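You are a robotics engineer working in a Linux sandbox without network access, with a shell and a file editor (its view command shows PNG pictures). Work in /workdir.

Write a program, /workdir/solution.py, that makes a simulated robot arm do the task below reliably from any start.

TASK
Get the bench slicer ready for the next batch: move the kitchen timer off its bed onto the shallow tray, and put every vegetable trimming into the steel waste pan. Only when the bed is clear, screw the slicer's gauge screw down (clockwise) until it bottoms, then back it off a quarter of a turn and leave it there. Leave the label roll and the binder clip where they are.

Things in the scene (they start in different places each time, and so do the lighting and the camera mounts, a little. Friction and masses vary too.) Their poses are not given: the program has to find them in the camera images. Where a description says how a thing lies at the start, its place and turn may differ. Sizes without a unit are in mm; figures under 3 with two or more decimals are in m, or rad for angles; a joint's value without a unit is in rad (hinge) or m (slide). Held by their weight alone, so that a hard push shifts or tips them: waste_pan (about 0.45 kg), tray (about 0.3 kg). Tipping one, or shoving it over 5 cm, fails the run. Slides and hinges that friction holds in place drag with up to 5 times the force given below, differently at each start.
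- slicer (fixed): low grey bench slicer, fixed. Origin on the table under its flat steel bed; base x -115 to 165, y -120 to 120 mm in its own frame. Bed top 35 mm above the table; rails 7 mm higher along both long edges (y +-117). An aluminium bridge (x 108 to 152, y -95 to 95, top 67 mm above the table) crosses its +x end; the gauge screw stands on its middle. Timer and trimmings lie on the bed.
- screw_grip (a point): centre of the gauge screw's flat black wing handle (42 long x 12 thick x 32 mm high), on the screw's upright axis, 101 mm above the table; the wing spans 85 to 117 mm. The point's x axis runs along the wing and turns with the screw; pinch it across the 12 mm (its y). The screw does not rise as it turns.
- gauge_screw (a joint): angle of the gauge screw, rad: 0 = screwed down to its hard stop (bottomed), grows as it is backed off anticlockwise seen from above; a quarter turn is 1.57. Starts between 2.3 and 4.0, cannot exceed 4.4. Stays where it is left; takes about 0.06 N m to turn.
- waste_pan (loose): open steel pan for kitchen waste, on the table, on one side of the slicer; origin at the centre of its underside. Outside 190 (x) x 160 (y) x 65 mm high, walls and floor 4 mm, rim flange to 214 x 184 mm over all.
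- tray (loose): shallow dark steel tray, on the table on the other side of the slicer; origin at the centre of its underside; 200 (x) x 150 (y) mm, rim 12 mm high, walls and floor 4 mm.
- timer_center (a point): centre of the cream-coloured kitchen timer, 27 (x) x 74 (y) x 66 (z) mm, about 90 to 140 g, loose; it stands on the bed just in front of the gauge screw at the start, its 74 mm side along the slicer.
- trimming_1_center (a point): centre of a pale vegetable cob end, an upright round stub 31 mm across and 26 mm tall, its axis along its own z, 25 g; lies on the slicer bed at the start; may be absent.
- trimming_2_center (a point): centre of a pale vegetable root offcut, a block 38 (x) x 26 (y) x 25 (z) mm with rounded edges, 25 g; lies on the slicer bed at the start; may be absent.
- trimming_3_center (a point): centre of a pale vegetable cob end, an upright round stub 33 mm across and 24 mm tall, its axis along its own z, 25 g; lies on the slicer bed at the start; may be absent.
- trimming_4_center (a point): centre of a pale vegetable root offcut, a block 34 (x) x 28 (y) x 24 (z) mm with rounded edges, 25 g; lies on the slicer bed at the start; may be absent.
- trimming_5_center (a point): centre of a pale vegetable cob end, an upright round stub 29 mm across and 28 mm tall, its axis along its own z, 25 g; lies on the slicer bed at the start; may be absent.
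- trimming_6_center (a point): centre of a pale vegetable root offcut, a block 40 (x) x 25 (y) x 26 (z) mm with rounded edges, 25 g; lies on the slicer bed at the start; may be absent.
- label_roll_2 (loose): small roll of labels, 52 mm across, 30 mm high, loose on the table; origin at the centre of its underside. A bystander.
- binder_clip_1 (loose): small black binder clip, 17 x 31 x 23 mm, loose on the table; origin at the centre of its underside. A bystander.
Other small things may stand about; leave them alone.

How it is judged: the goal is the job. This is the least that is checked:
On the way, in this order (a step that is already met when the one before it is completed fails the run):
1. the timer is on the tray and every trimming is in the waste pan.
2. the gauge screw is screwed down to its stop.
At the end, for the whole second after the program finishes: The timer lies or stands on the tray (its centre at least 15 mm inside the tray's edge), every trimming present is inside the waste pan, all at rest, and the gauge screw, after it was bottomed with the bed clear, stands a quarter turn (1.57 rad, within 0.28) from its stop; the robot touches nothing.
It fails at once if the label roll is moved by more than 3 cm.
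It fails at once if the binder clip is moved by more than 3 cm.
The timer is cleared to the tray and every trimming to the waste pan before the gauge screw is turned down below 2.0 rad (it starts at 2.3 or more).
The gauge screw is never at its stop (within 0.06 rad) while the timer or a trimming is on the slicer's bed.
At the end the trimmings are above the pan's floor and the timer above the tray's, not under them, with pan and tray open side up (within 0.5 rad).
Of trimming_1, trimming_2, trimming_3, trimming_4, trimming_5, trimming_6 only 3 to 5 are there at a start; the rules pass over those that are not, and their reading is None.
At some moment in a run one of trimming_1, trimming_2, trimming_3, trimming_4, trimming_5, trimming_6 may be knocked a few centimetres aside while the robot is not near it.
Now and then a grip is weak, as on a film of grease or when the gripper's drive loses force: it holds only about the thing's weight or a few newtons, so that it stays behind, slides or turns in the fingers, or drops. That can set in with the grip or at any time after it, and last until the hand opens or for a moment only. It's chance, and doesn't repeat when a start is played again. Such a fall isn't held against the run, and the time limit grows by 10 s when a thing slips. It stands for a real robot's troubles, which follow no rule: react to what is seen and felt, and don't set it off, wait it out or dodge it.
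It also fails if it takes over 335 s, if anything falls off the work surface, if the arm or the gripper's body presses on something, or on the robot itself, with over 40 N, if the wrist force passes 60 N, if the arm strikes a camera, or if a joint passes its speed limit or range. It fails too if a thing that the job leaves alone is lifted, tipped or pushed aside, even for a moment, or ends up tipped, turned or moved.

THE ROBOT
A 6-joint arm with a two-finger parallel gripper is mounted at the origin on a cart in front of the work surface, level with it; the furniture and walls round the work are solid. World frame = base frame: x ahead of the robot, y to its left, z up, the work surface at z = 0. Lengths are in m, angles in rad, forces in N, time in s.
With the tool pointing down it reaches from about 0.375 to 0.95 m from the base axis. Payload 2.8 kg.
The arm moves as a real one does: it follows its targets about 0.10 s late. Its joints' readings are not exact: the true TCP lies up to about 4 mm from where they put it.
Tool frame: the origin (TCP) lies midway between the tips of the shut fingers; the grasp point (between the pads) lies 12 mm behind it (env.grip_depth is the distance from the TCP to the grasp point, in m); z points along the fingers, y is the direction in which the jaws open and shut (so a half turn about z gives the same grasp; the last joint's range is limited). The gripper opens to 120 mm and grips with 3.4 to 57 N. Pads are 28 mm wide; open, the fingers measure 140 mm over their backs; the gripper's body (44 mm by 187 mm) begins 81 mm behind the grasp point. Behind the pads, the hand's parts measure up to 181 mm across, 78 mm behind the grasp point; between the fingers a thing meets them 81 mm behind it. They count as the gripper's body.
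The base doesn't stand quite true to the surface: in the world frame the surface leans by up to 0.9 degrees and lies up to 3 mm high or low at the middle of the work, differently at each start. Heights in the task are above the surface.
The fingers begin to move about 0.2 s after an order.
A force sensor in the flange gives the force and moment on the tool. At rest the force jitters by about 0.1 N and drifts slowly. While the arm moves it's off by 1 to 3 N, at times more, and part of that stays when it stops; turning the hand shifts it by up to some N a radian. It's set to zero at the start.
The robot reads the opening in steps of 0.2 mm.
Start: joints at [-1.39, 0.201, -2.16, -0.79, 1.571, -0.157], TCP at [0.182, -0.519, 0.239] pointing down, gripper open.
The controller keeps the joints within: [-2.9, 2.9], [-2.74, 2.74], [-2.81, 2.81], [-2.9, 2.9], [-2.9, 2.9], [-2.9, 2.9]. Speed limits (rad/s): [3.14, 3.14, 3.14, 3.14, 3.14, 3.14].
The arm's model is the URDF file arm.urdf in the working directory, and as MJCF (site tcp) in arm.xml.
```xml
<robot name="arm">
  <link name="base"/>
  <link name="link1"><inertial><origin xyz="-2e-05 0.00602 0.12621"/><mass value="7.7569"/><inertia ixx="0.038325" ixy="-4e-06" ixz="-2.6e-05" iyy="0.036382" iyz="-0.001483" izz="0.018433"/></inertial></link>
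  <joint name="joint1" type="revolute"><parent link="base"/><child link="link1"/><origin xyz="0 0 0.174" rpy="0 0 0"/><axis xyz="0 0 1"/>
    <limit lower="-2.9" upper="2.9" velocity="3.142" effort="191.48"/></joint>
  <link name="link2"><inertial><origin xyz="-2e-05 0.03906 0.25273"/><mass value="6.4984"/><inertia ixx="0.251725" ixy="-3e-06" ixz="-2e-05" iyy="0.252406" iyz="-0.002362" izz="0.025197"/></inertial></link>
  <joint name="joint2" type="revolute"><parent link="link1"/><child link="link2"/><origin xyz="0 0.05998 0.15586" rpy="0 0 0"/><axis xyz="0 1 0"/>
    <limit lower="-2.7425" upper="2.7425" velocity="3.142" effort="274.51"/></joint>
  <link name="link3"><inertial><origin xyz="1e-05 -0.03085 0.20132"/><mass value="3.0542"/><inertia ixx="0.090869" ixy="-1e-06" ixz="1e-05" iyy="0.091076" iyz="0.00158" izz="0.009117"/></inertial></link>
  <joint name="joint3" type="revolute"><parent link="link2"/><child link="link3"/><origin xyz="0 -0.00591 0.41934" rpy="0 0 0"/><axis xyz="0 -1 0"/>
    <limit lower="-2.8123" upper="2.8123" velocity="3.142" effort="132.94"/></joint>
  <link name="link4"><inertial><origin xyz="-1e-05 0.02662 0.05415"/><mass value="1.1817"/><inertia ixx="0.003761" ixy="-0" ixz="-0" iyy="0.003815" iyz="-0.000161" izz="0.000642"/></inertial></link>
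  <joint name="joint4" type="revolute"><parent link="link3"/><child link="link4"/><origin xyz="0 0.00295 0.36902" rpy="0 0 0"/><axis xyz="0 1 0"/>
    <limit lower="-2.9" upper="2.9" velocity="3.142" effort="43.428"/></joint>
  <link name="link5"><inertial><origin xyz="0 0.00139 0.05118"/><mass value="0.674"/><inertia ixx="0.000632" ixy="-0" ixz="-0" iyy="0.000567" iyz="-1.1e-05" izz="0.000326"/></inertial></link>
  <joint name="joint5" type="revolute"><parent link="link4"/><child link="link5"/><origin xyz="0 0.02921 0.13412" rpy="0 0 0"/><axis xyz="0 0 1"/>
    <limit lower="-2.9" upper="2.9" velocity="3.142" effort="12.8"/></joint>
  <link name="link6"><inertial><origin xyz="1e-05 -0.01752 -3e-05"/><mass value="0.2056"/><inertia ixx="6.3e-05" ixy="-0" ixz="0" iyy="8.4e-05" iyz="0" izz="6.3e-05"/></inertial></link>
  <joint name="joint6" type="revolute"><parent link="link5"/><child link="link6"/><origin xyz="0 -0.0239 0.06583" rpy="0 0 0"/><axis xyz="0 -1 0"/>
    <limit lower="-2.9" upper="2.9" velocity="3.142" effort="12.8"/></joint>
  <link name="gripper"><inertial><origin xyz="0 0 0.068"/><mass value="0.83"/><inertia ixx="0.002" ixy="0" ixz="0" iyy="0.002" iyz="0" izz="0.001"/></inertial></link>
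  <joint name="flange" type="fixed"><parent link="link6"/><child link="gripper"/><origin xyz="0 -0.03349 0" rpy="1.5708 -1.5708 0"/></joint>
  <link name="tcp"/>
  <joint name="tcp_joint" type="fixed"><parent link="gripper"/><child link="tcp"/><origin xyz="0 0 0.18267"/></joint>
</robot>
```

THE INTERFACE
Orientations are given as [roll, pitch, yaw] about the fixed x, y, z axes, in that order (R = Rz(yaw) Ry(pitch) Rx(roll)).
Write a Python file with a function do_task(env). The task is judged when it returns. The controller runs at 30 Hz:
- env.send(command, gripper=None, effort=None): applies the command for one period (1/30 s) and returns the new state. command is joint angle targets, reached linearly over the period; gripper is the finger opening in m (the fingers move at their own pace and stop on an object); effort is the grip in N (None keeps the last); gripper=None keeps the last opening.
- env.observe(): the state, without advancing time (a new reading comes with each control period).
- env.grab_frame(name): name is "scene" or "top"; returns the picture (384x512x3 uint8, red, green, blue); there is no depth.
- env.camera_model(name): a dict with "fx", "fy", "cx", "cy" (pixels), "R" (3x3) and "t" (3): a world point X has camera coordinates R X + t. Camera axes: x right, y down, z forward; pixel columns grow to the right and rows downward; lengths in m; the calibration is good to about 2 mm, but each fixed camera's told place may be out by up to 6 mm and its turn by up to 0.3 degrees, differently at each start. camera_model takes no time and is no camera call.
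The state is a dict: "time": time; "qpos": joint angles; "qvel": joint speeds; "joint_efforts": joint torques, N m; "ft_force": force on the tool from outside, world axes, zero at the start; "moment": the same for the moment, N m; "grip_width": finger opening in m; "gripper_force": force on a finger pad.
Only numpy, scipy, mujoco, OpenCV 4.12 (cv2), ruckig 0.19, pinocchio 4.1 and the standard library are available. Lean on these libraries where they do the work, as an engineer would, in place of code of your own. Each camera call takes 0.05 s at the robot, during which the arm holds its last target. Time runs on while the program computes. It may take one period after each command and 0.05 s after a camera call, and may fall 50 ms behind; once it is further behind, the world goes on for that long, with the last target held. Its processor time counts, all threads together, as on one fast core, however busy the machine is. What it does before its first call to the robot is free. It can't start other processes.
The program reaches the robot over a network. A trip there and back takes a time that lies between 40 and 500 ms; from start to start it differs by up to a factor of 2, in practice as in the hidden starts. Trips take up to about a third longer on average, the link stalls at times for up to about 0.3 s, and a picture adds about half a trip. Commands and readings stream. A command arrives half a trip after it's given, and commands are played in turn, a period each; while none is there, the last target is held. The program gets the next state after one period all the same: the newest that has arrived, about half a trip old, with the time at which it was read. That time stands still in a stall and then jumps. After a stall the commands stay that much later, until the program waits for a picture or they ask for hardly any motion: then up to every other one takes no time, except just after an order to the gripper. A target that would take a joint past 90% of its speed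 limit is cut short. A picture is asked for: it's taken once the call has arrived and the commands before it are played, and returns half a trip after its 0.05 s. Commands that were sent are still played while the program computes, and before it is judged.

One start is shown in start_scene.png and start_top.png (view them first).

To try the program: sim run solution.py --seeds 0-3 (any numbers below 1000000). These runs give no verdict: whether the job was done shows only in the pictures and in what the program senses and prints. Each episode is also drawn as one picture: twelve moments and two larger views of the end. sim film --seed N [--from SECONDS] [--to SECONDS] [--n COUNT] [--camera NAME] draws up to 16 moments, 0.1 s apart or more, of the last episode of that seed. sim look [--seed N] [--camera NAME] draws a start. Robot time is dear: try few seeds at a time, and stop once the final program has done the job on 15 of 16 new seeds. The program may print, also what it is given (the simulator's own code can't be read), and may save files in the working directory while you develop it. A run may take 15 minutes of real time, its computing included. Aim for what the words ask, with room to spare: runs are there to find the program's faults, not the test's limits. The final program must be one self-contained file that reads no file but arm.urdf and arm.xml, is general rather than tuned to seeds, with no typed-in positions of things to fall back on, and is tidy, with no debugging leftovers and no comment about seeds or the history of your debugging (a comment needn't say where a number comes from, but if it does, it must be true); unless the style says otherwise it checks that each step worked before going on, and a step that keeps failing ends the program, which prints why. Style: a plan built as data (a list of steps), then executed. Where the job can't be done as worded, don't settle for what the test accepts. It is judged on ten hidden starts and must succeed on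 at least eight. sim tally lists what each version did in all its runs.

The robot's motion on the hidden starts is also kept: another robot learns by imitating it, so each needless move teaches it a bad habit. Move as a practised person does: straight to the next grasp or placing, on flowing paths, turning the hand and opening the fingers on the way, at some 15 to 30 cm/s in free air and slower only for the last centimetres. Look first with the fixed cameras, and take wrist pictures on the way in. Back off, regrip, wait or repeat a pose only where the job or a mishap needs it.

View /workdir/start_scene.png

View /workdir/start_top.png

```bash
cd /workdir; ls -la; cat arm.xml; sim --help; sim run --help; nproc
```

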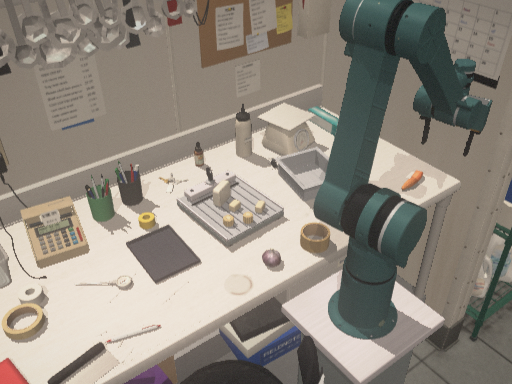

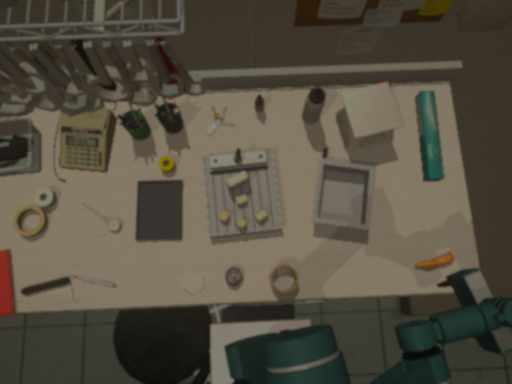

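```text
total 528
drwxr-xr-x  3 agent agent   4096 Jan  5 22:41 .
drwxr-xr-x 23 root  root    4096 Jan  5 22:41 ..
-rw-r--r--  1 agent agent   3051 Jan  1  1970 arm.urdf
-rw-r--r--  1 agent agent   2091 Jan  1  1970 arm.xml
drwxr-xr-x  2 agent agent   4096 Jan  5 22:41 pics
-rw-r--r--  1 agent agent 314815 Jan  1  1970 start_scene.png
-rw-r--r--  1 agent agent 203203 Jan  1  1970 start_top.png
<mujoco model="arm">
  <compiler angle="radian" eulerseq="XYZ"/>
  <worldbody>
    <body name="link1" pos="0 0 0.174" euler="0 0 0">
      <joint name="joint1" axis="0 0 1" range="-2.9 2.9" armature="3.19"/>
      <inertial pos="-2e-05 0.00602 0.12621" mass="7.7569" fullinertia="0.038325 0.036382 0.018433 -4e-06 -2.6e-05 -0.001483"/>
      <body name="link2" pos="0 0.05998 0.15586" euler="0 0 0">
        <joint name="joint2" axis="0 1 0" range="-2.7425 2.7425" armature="5.22"/>
        <inertial pos="-2e-05 0.03906 0.25273" mass="6.4984" fullinertia="0.251725 0.252406 0.025197 -3e-06 -2e-05 -0.002362"/>
        <body name="link3" pos="0 -0.00591 0.41934" euler="0 0 0">
          <joint name="joint3" axis="0 -1 0" range="-2.8123 2.8123" armature="1.76"/>
          <inertial pos="1e-05 -0.03085 0.20132" mass="3.0542" fullinertia="0.090869 0.091076 0.009117 -1e-06 1e-05 0.00158"/>
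          <body name="link4" pos="0 0.00295 0.36902" euler="0 0 0">
            <joint name="joint4" axis="0 1 0" range="-2.9 2.9" armature="0.224"/>
            <inertial pos="-1e-05 0.02662 0.05415" mass="1.1817" fullinertia="0.003761 0.003815 0.000642 -0 -0 -0.000161"/>
            <body name="link5" pos="0 0.02921 0.13412" euler="0 0 0">
              <joint name="joint5" axis="0 0 1" range="-2.9 2.9" armature="0.0714"/>
              <inertial pos="0 0.00139 0.05118" mass="0.674" fullinertia="0.000632 0.000567 0.000326 -0 -0 -1.1e-05"/>
              <body name="link6" pos="0 -0.0239 0.06583" euler="0 0 0">
                <joint name="joint6" axis="0 -1 0" range="-2.9 2.9" armature="0.0624"/>
                <inertial pos="1e-05 -0.01752 -3e-05" mass="0.2056" fullinertia="6.3e-05 8.4e-05 6.3e-05 -0 0 0"/>
                <body name="gripper" pos="0 -0.03349 0" euler="1.5708 -1.5708 0">
                  <inertial pos="0 0 0.068" mass="0.83" diaginertia="0.002 0.002 0.001"/>
                  <site name="tcp" pos="0 0 0.18267"/>
                </body>
              </body>
            </body>
          </body>
        </body>
      </body>
    </body>
  </worldbody>
</mujoco>usage: sim [-h] {run,look,film,tally} ...

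positional arguments:
  {run,look,film,tally}

options:
  -h, --help            show this help message and exit
usage: sim run [-h] [--seeds SEEDS] [--film] program

positional arguments:
  program

options:
  -h, --help     show this help message and exit
  --seeds SEEDS
  --film
4
```

```bash
cd /workdir; ls -la pics; sim look --help; sim film --help; sim tally; for s in 1 2 3; do sim look --seed $s; done; ls pics; python3 -c "import cv2,scipy,mujoco;print(cv2.__version__,scipy.__version__,mujoco.__version__)"; python3 -c "import matplotlib"
```

```text
total 8
drwxr-xr-x 2 agent agent 4096 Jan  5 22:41 .
drwxr-xr-x 3 agent agent 4096 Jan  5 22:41 ..
usage: sim look [-h] [--seed SEED] [--camera CAMERA]

options:
  -h, --help       show this help message and exit
  --seed SEED
  --camera CAMERA
usage: sim film [-h] [--seed SEED] [--from START] [--to STOP] [--n N]
                [--camera CAMERA]

options:
  -h, --help       show this help message and exit
  --seed SEED
  --from START
  --to STOP
  --n N
  --camera CAMERA
no runs yet
picture: /workdir/pics/look_1.png
picture: /workdir/pics/look_2.png
picture: /workdir/pics/look_3.png
look_1.png
look_2.png
look_3.png
4.12.0 1.16.1 3.10.0
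Traceback (most recent call last):
  File "<string>", line 1, in <module>
    import matplotlib
ModuleNotFoundError: No module named 'matplotlib'
```

View /workdir/pics/look_1.png

View /workdir/pics/look_2.png

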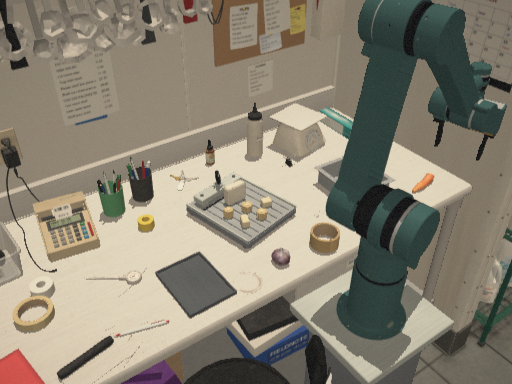

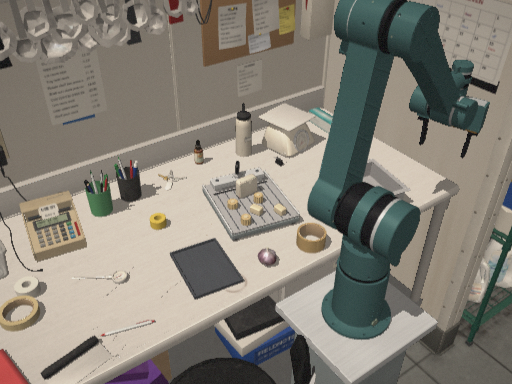

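```bash
cd /workdir; mkdir -p dev/data; cat > dev/cap.py <<'E'
import numpy as np, pickle, hashlib
def do_task(env):
    d={'cam':{n:env.camera_model(n) for n in('top','scene')}}
    ts=[env.observe()['time']]
    for n in ('top','scene'):
        d[n]=[]
        for i in range(2):
            d[n].append(env.grab_frame(n)); ts.append(env.observe()['time'])
    h=hashlib.md5(np.array(d['cam']['top']['t']).tobytes()).hexdigest()[:6]
    pickle.dump(d,open('/workdir/dev/data/%s.pkl'%h,'wb'))
    print('ID',h,np.round(ts,2))
    for n,c in d['cam'].items(): print(n,c['fx'],c['fy'],c['cx'],c['cy'],np.round(-np.array(c['R']).T@c['t'],3))
    print(env.observe(), env.grip_depth)
E
sim run dev/cap.py --seeds 0-15 | cut -c1-600 | tee dev/cap.log | head -40; ls dev/data
```

```text
seed 0: ran (2.36 s)
  peaks (forces smoothed over 0.04 s; joint_speed as a share of its limit): {'wrist_N': 0.26, 'joint_speed': 0.0}
  printed:
    ID 526f57 [0.   0.18 0.43 0.71 0.99]
    top 418.86717907267837 418.86717907267837 257.1944226598908 191.209996435507 [2.600e-01 1.000e-03 1.375e+00]
    scene 521.346221089786 521.346221089786 251.45121137622928 190.18313216485902 [-0.603  0.771  1.094]
    {'time': 0.9917, 'qpos': array([-1.39036441,  0.20086852, -2.16694574, -0.78578259,  1.57083274,
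           -0.1573937 ]), 'qvel': array([-0.00030711,  0.00071419, -0.0006715 , -0.00024866,  0.00253594,
            0.00058893]), 'joint_efforts': array([-2.05179150e-01, -4.26524809e+01,  1.53384370e+01, -3.81154361e+00,
            3.75617819e-03,  2.92784771e-03]), 'ft_force': array([-0.06318254, -0.31082018, -0.00368719]), 'moment': array([-0.01282815,  0.00335733, -0.0133761 ]), 'gripper_force': 0.0, 'grip_width': 0.12004200000000001} 0.0115
seed 1: ran (2.09 s)
  peaks (forces smoothed over 0.04 s; joint_speed as a share of its limit): {'wrist_N': 0.14, 'joint_speed': 0.0}
  printed:
    ID 9c66df [0.   0.15 0.36 0.54 0.75]
    top 418.86717907267837 418.86717907267837 257.1944226598908 191.209996435507 [0.277 0.003 1.37 ]
    scene 521.346221089786 521.346221089786 251.45121137622928 190.18313216485902 [-0.574  0.799  1.1  ]
    {'time': 0.75, 'qpos': array([-1.39049088,  0.20554091, -2.16070098, -0.78566616,  1.57073312,
           -0.1574222 ]), 'qvel': array([-0.00080683,  0.0002456 , -0.00054987,  0.00322739,  0.00039971,
           -0.00036652]), 'joint_efforts': array([ 2.88599515e-01, -2.31824258e+01,  2.47220202e+01, -3.83644070e+00,
            1.66233816e-02,  9.15663906e-03]), 'ft_force': array([-0.01503443,  0.46705444, -0.38149903]), 'moment': array([ 0.00923198,  0.00333944, -0.0007678 ]), 'gripper_force': 0.0, 'grip_width': 0.12004200000000001} 0.0115
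seed 2: ran (2.33 s)
  peaks (forces smoothed over 0.04 s; joint_speed as a share of its limit): {'wrist_N': 0.25, 'joint_speed': 0.0}
  printed:
    ID d0a78c [0.   0.18 0.43 0.69 0.96]
    top 418.86717907267837 418.86717907267837 257.1944226598908 191.209996435507 [ 0.242 -0.021  1.395]
    scene 521.346221089786 521.346221089786 251.45121137622928 190.18313216485902 [-0.611  0.768  1.098]
    {'time': 0.9583, 'qpos': array([-1.39035268,  0.2008777 , -2.16695798, -0.78573886,  1.57083896,
           -0.15738737]), 'qvel': array([ 0.00017297,  0.00056459, -0.00054938, -0.00109867, -0.00066723,
            0.00021566]), 'joint_efforts': array([-1.89383192e-01, -4.25878507e+01,  1.53813530e+01, -3.80505072e+00,
           -1.37914432e-03,  7.20787305e-03]), 'ft_force': array([ 0.45197743, -0.30691034,  0.36330651]), 'moment': array([0.00152027, 0.00173258, 0.00194762]), 'gripper_force': 0.0, 'grip_width': 0.12004200000000001} 0.0115
seed 3: ran (2.13 s)
  peaks (forces smoothed over 0.04 s; joint_speed as a share of its limit): {'wrist_N': 0.14, 'joint_speed': 0.0}
  printed:
    ID 893ebb [0.   0.16 0.37 0.57 0.78]
    top 418.86717907267837 418.86717907267837 257.1944226598908 191.209996435507 [ 0.24  -0.012  1.384]
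    scene 521.346221089786 521.346221089786 251.45121137622928 190.18313216485902 [-0.615  0.786  1.082]
    {'time': 0.775, 'qpos': array([-1.39030329,  0.20553299, -2.16071669, -0.78567139,  1.57087229,
           -0.15740033]), 'qvel': array([-0.00108963,  0.00122537, -0.00096707, -0.00014469,  0.00026321,
           -0.00067253]), 'joint_efforts': array([-5.12484795e-01, -2.31731309e+01,  2.47207012e+01, -3.86180709e+00,
           -7.50405806e-03,  4.87539754e-03]), 'ft_force': array([-0.32886939, -0.22616816, -0.17997595]), 'moment': array([ 0.00354521, -0.00407077, -0.00129021]), 'gripper_force': 0.0, 'grip_width': 0.12004200000000001} 0.0115
0a870d.pkl
17de30.pkl
258e97.pkl
2c90c7.pkl
50a831.pkl
526f57.pkl
53dba2.pkl
807a55.pkl
81d553.pkl
893ebb.pkl
9c66df.pkl
d0a78c.pkl
dcbf51.pkl
efb971.pkl
fccd3d.pkl
```

```bash
cd /workdir; grep -E "^seed|ID" dev/cap.log | paste - - ; tail -5 dev/cap.log; ls dev/data | wc -l; sim tally; ls pics
cat > dev/util.py <<'E'
import numpy as np, pickle, glob, cv2, os
def load():
    return [(os.path.basename(f)[:-4],pickle.load(open(f,'rb'))) for f in sorted(glob.glob('/workdir/dev/data/*.pkl'),key=os.path.getmtime)]
def proj(c,P):
    p=np.asarray(P)@np.array(c['R']).T+c['t']
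    return np.stack([c['fx']*p[...,0]/p[...,2]+c['cx'],c['fy']*p[...,1]/p[...,2]+c['cy']],-1)
def mont(ims,n,fn):
    while len(ims)%n: ims.append(ims[0]*0)
    cv2.imwrite(fn,np.vstack([np.hstack(ims[i:i+n]) for i in range(0,len(ims),n)])[...,::-1])
E
cd dev; python3 -c "
from util import *
D=load()
mont([d['top'][0][70:320,90:460] for h,d in D],4,'/tmp/a.png')
mont([cv2.resize(d['top'][0][125:275,175:325],None,fx=3,fy=3,interpolation=cv2.INTER_CUBIC) for h,d in D[:12]],4,'/tmp/b.png')
mont([cv2.resize(d['scene'][0][140:265,165:315],None,fx=3,fy=3,interpolation=cv2.INTER_CUBIC) for h,d in D[:12]],4,'/tmp/c.png')
"
```

View /tmp/a.png

View /tmp/b.png

View /tmp/c.png

```text
seed 0: ran (2.36 s)	    ID 526f57 [0.   0.18 0.43 0.71 0.99]
seed 1: ran (2.09 s)	    ID 9c66df [0.   0.15 0.36 0.54 0.75]
seed 2: ran (2.33 s)	    ID d0a78c [0.   0.18 0.43 0.69 0.96]
seed 3: ran (2.13 s)	    ID 893ebb [0.   0.16 0.37 0.57 0.78]
seed 4: ran (2.09 s)	    ID 50a831 [0.   0.13 0.33 0.55 0.73]
  peaks (forces smoothed over 0.04 s; joint_speed as a share of its limit): {'wrist_N': 0.26, 'joint_speed': 0.0}
  printed:
    ID 50a831 [0.   0.13 0.33 0.55 0.73]
    top 418.86717907267837 418.86717907267837 257.1944226598908 191.209996435507 [0.274 0.003 1.369]
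    scen16
version 1, dev/cap.py: 16 runs, on seeds 0-15; peak wrist force 1 N, highest fall 0 mm, largest shift of a thing to be left alone 0 mm
The program as it stands hasn't run.
look_1.png
look_2.png
look_3.png
```

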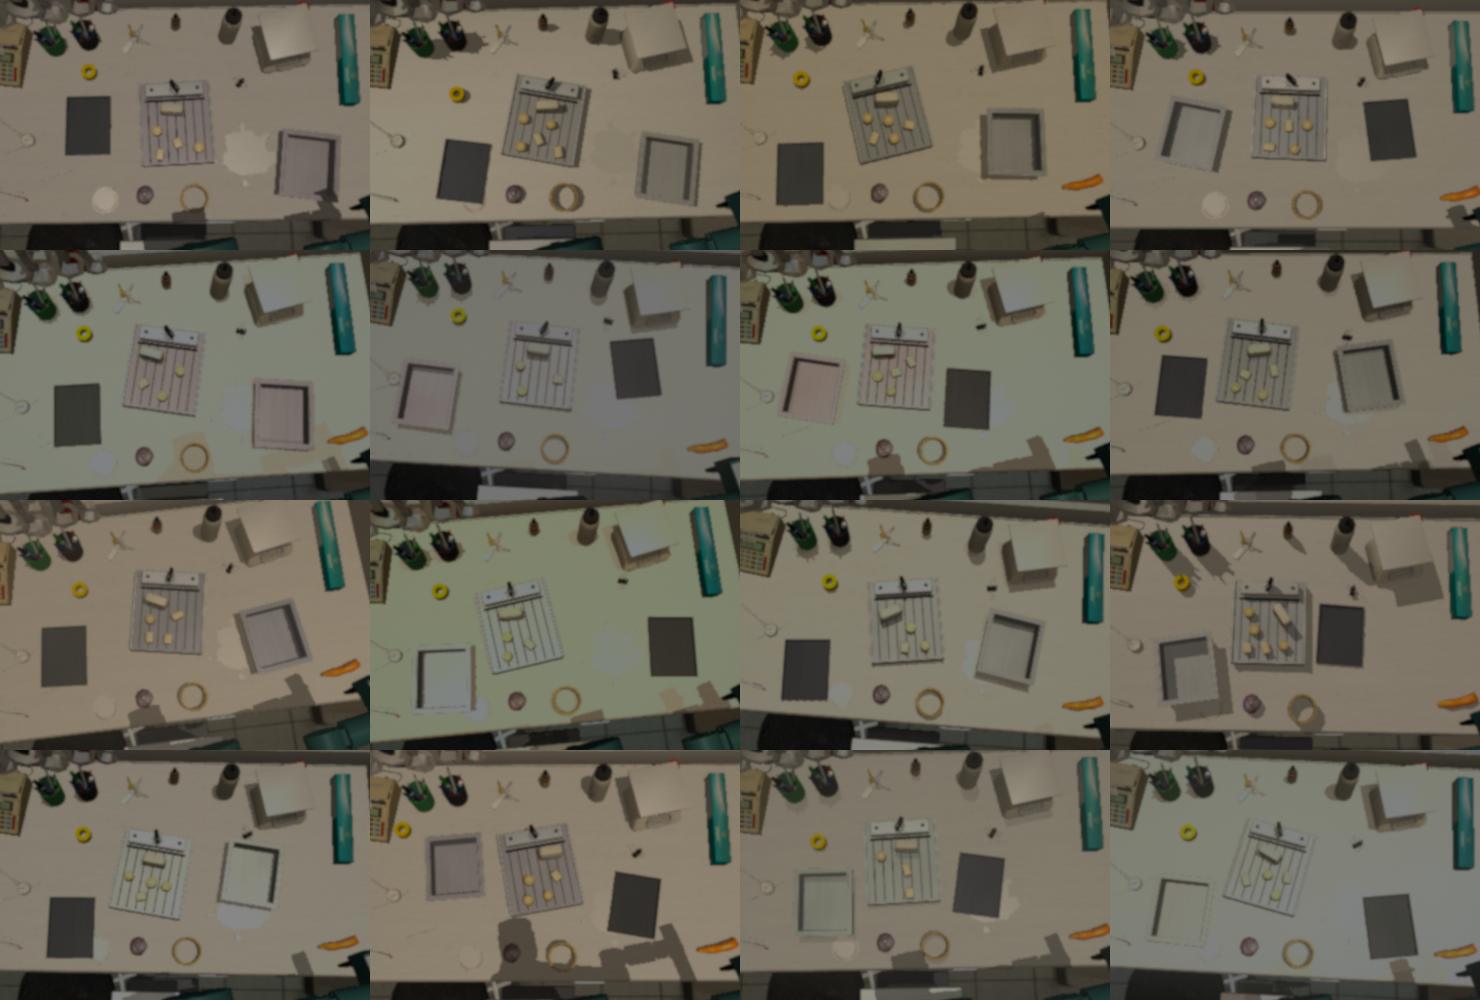

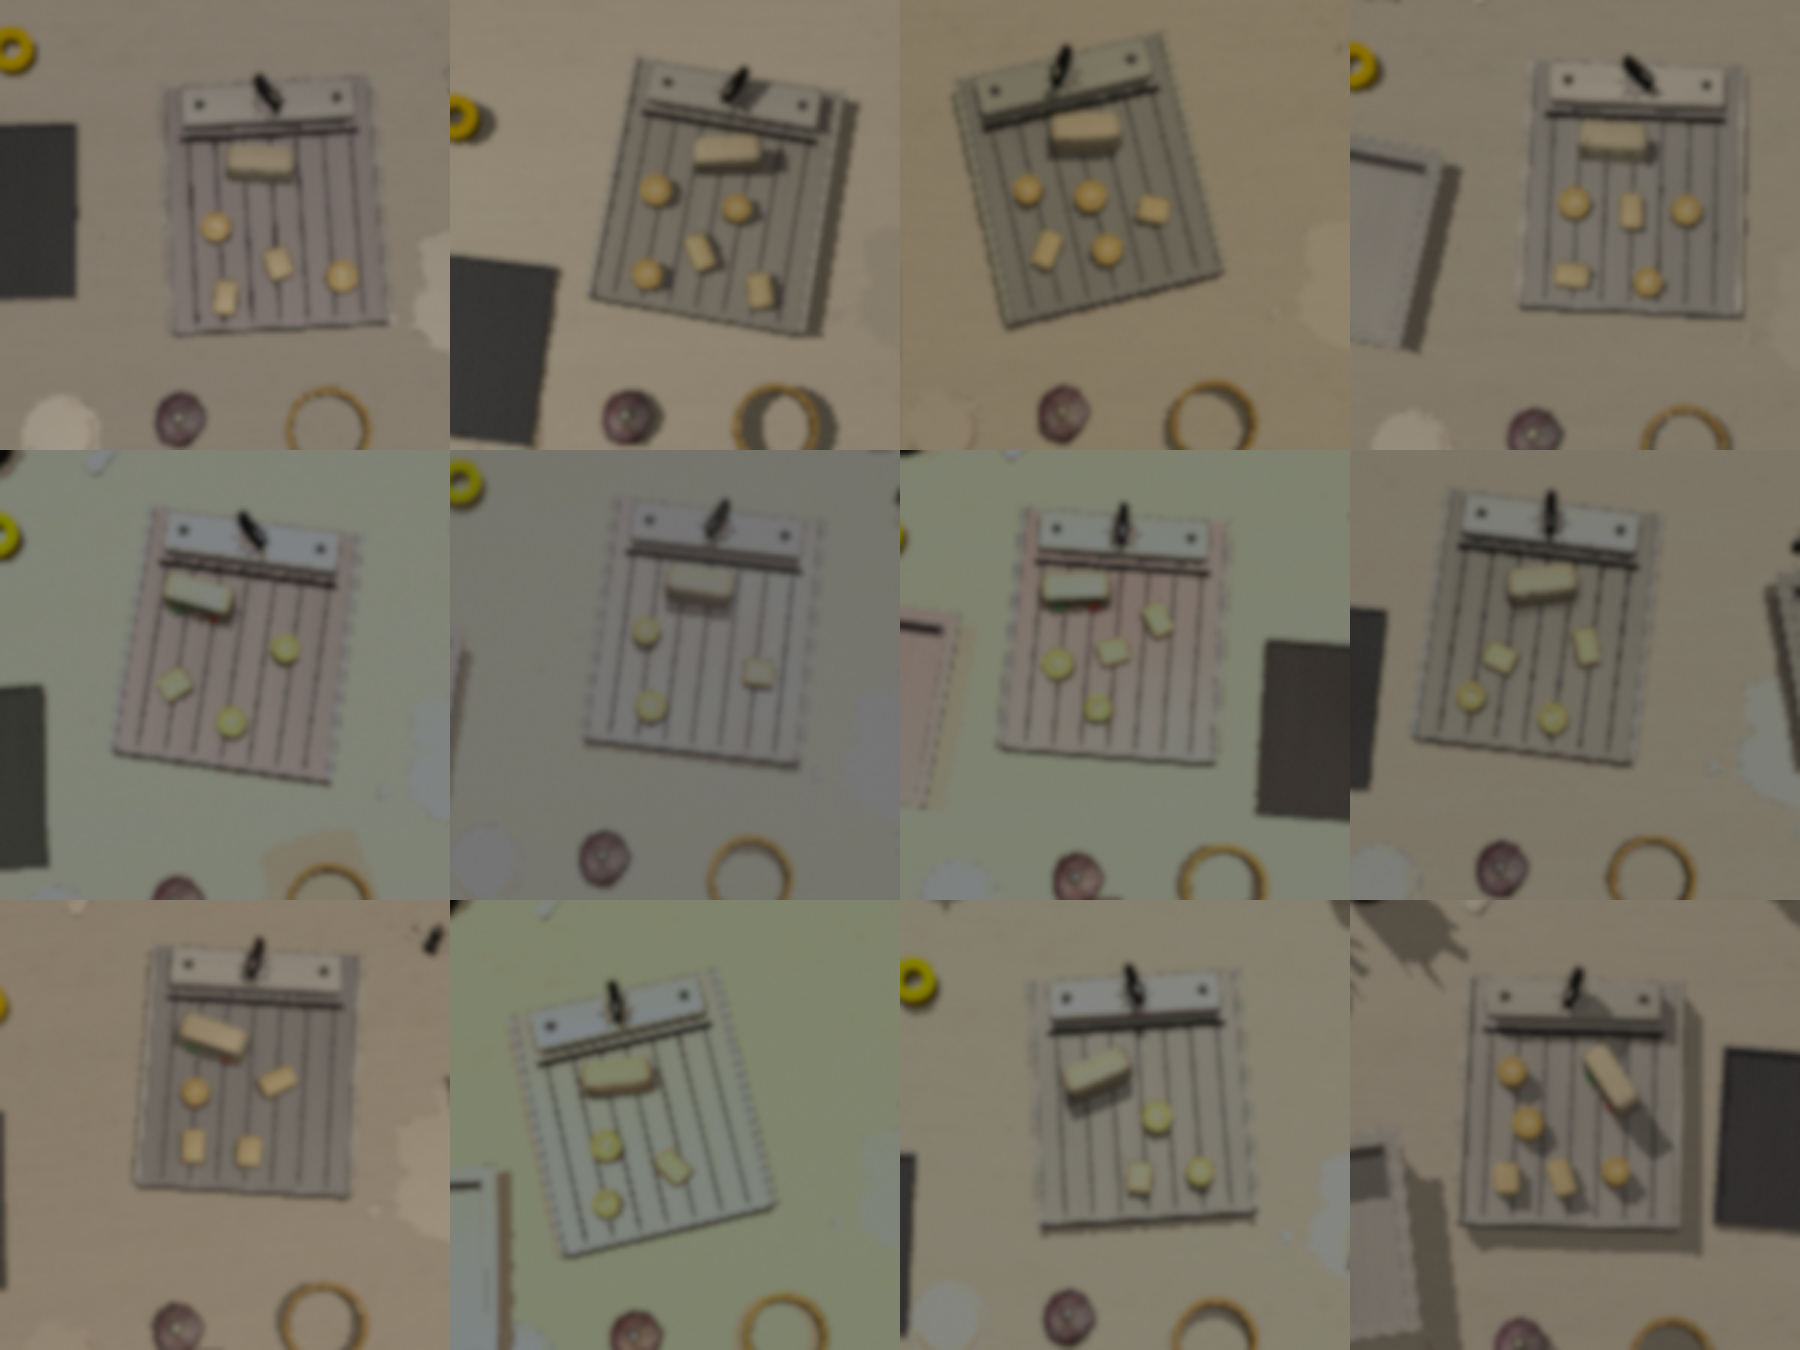

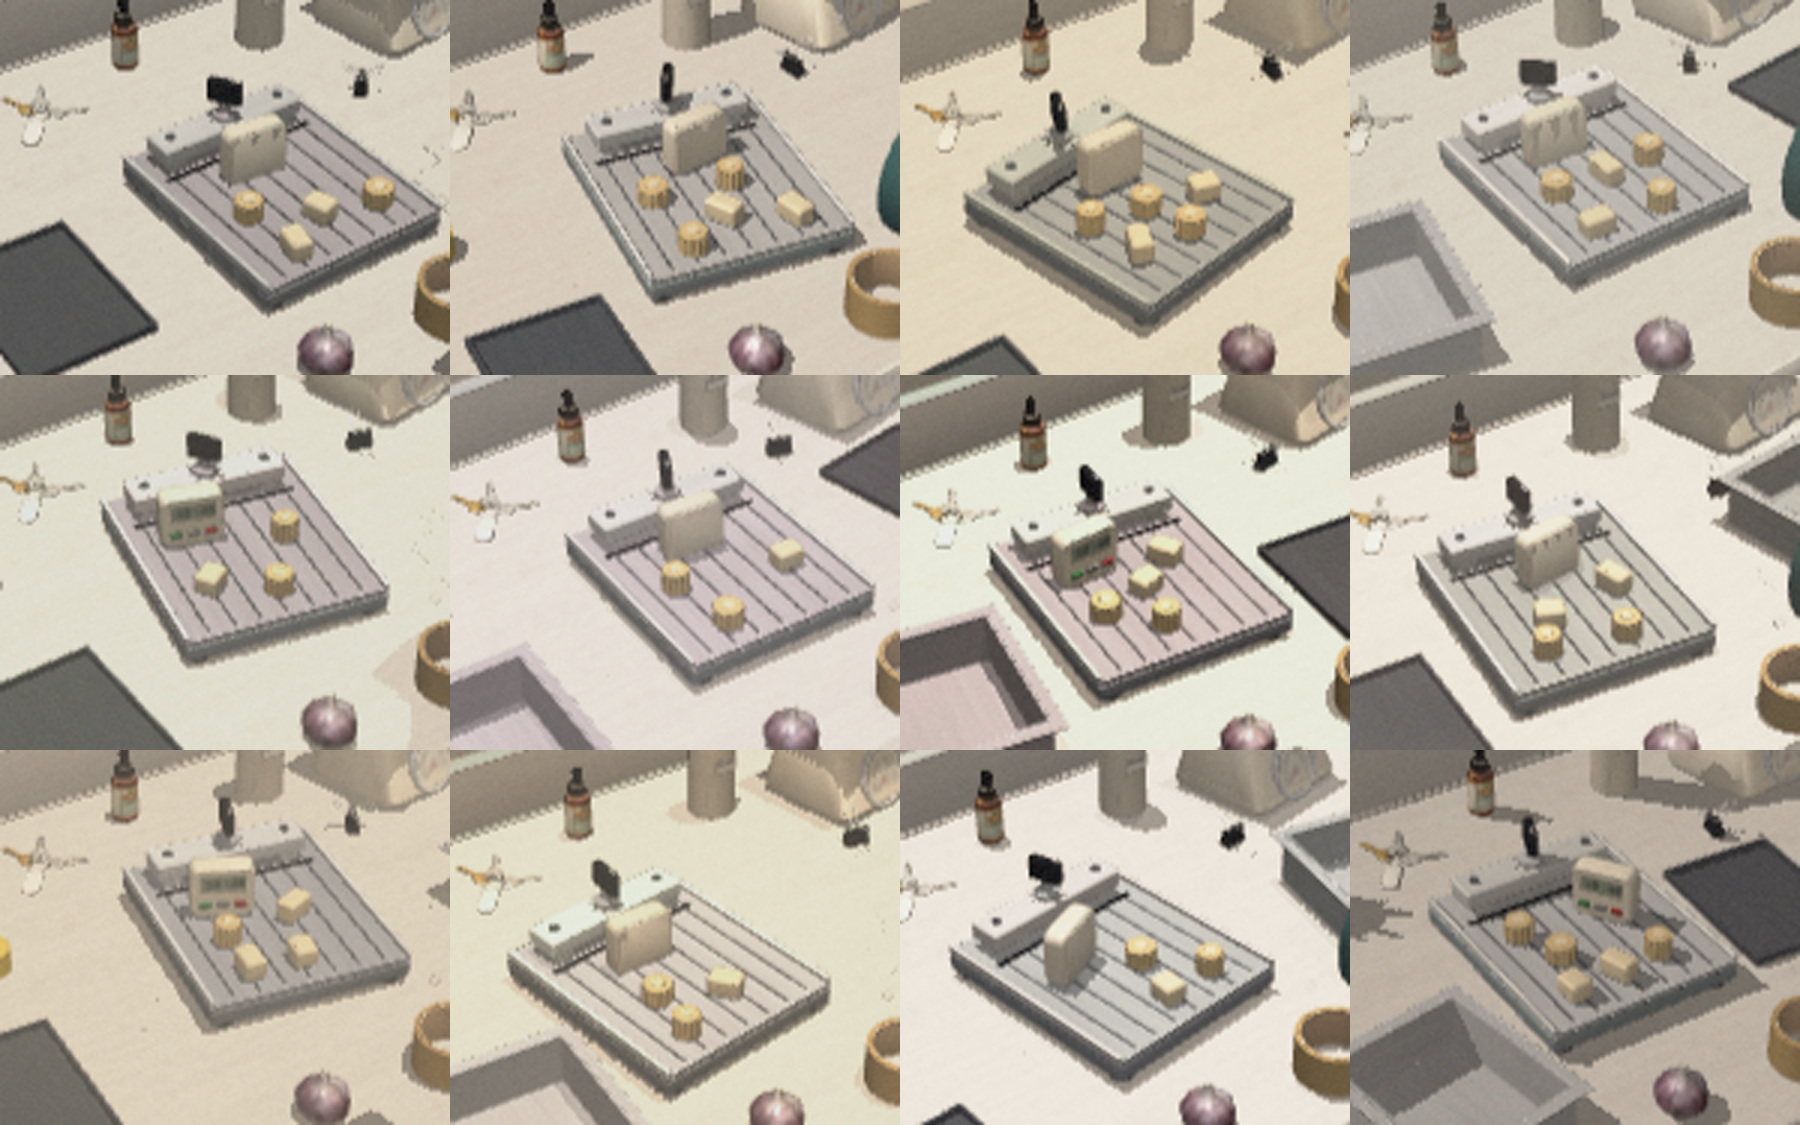

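```bash
cd /workdir/dev; cat >> util.py <<'E'
def ortho(im,c,pose,z,xr,yr,res):
    xs=np.arange(xr[1],xr[0],-res); ys=np.arange(yr[1],yr[0],-res)
    X,Y=np.meshgrid(xs,ys,indexing='ij'); co,s=np.cos(pose[2]),np.sin(pose[2])
    uv=proj(c,np.stack([pose[0]+co*X-s*Y,pose[1]+s*X+co*Y,X*0+z],-1)).astype(np.float32)
    return cv2.remap(im,uv[...,0],uv[...,1],cv2.INTER_CUBIC)
def back(c,uv,z):
    R=np.array(c['R']);o=-R.T@c['t'];d=R.T@[(uv[0]-c['cx'])/c['fx'],(uv[1]-c['cy'])/c['fy'],1];return o+d*(z-o[2])/d[2]
E
python3 -c "
from util import *
D=load()
def yl(im):
    l=np.log(im.astype(np.float32)+4); y=0.25*l[...,0]+0.75*l[...,1]-l[...,2]
    y=y-np.median(y[50:100,60:100]); return cv2.applyColorMap(np.clip(60+y*450,0,255).astype(np.uint8),cv2.COLORMAP_TURBO)[...,::-1]
mont([cv2.resize(yl(d['top'][0][125:275,175:325]),None,fx=2.5,fy=2.5,interpolation=0) for h,d in D],4,'/tmp/b.png')
mont([cv2.resize(yl(d['scene'][0][140:265,165:315]),None,fx=3,fy=3,interpolation=0) for h,d in D],4,'/tmp/c.png')
d=D[3][1];c=d['cam']['top']
print(np.std(d['top'][0].astype(float)-d['top'][1])/1.41,np.std(d['scene'][0].astype(float)-d['scene'][1])/1.41)
a=back(c,(175+(1568-1350-1)/3,125+78/3),.067);b=back(c,(175+(1706-1350-1)/3,125+84/3),.067);print(a,b,np.linalg.norm(a-b))
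yaw=np.arctan2(-(a-b)[0],(a-b)[1]);m=(a+b)/2;p=(m[0]-.13*np.cos(yaw),m[1]-.13*np.sin(yaw),yaw);print(p)
mont([cv2.convertScaleAbs(ortho(d[n][0],d['cam'][n],p,.035,(-.2,.2),(-.2,.2),.0005),alpha=g) for n,g in(('top',1.6),('scene',1))],2,'/tmp/a.png')
"
```

View /tmp/a.png

View /tmp/b.png

View /tmp/c.png

```text
0.5818486358631981 1.5710573063710052
[0.67893266 0.04058312 0.067     ] [ 0.67114122 -0.10928034  0.067     ] 0.15006587003383243
(np.float64(0.5452122777998056), np.float64(-0.027598994698294868), np.float64(-0.051943464254051004))
```

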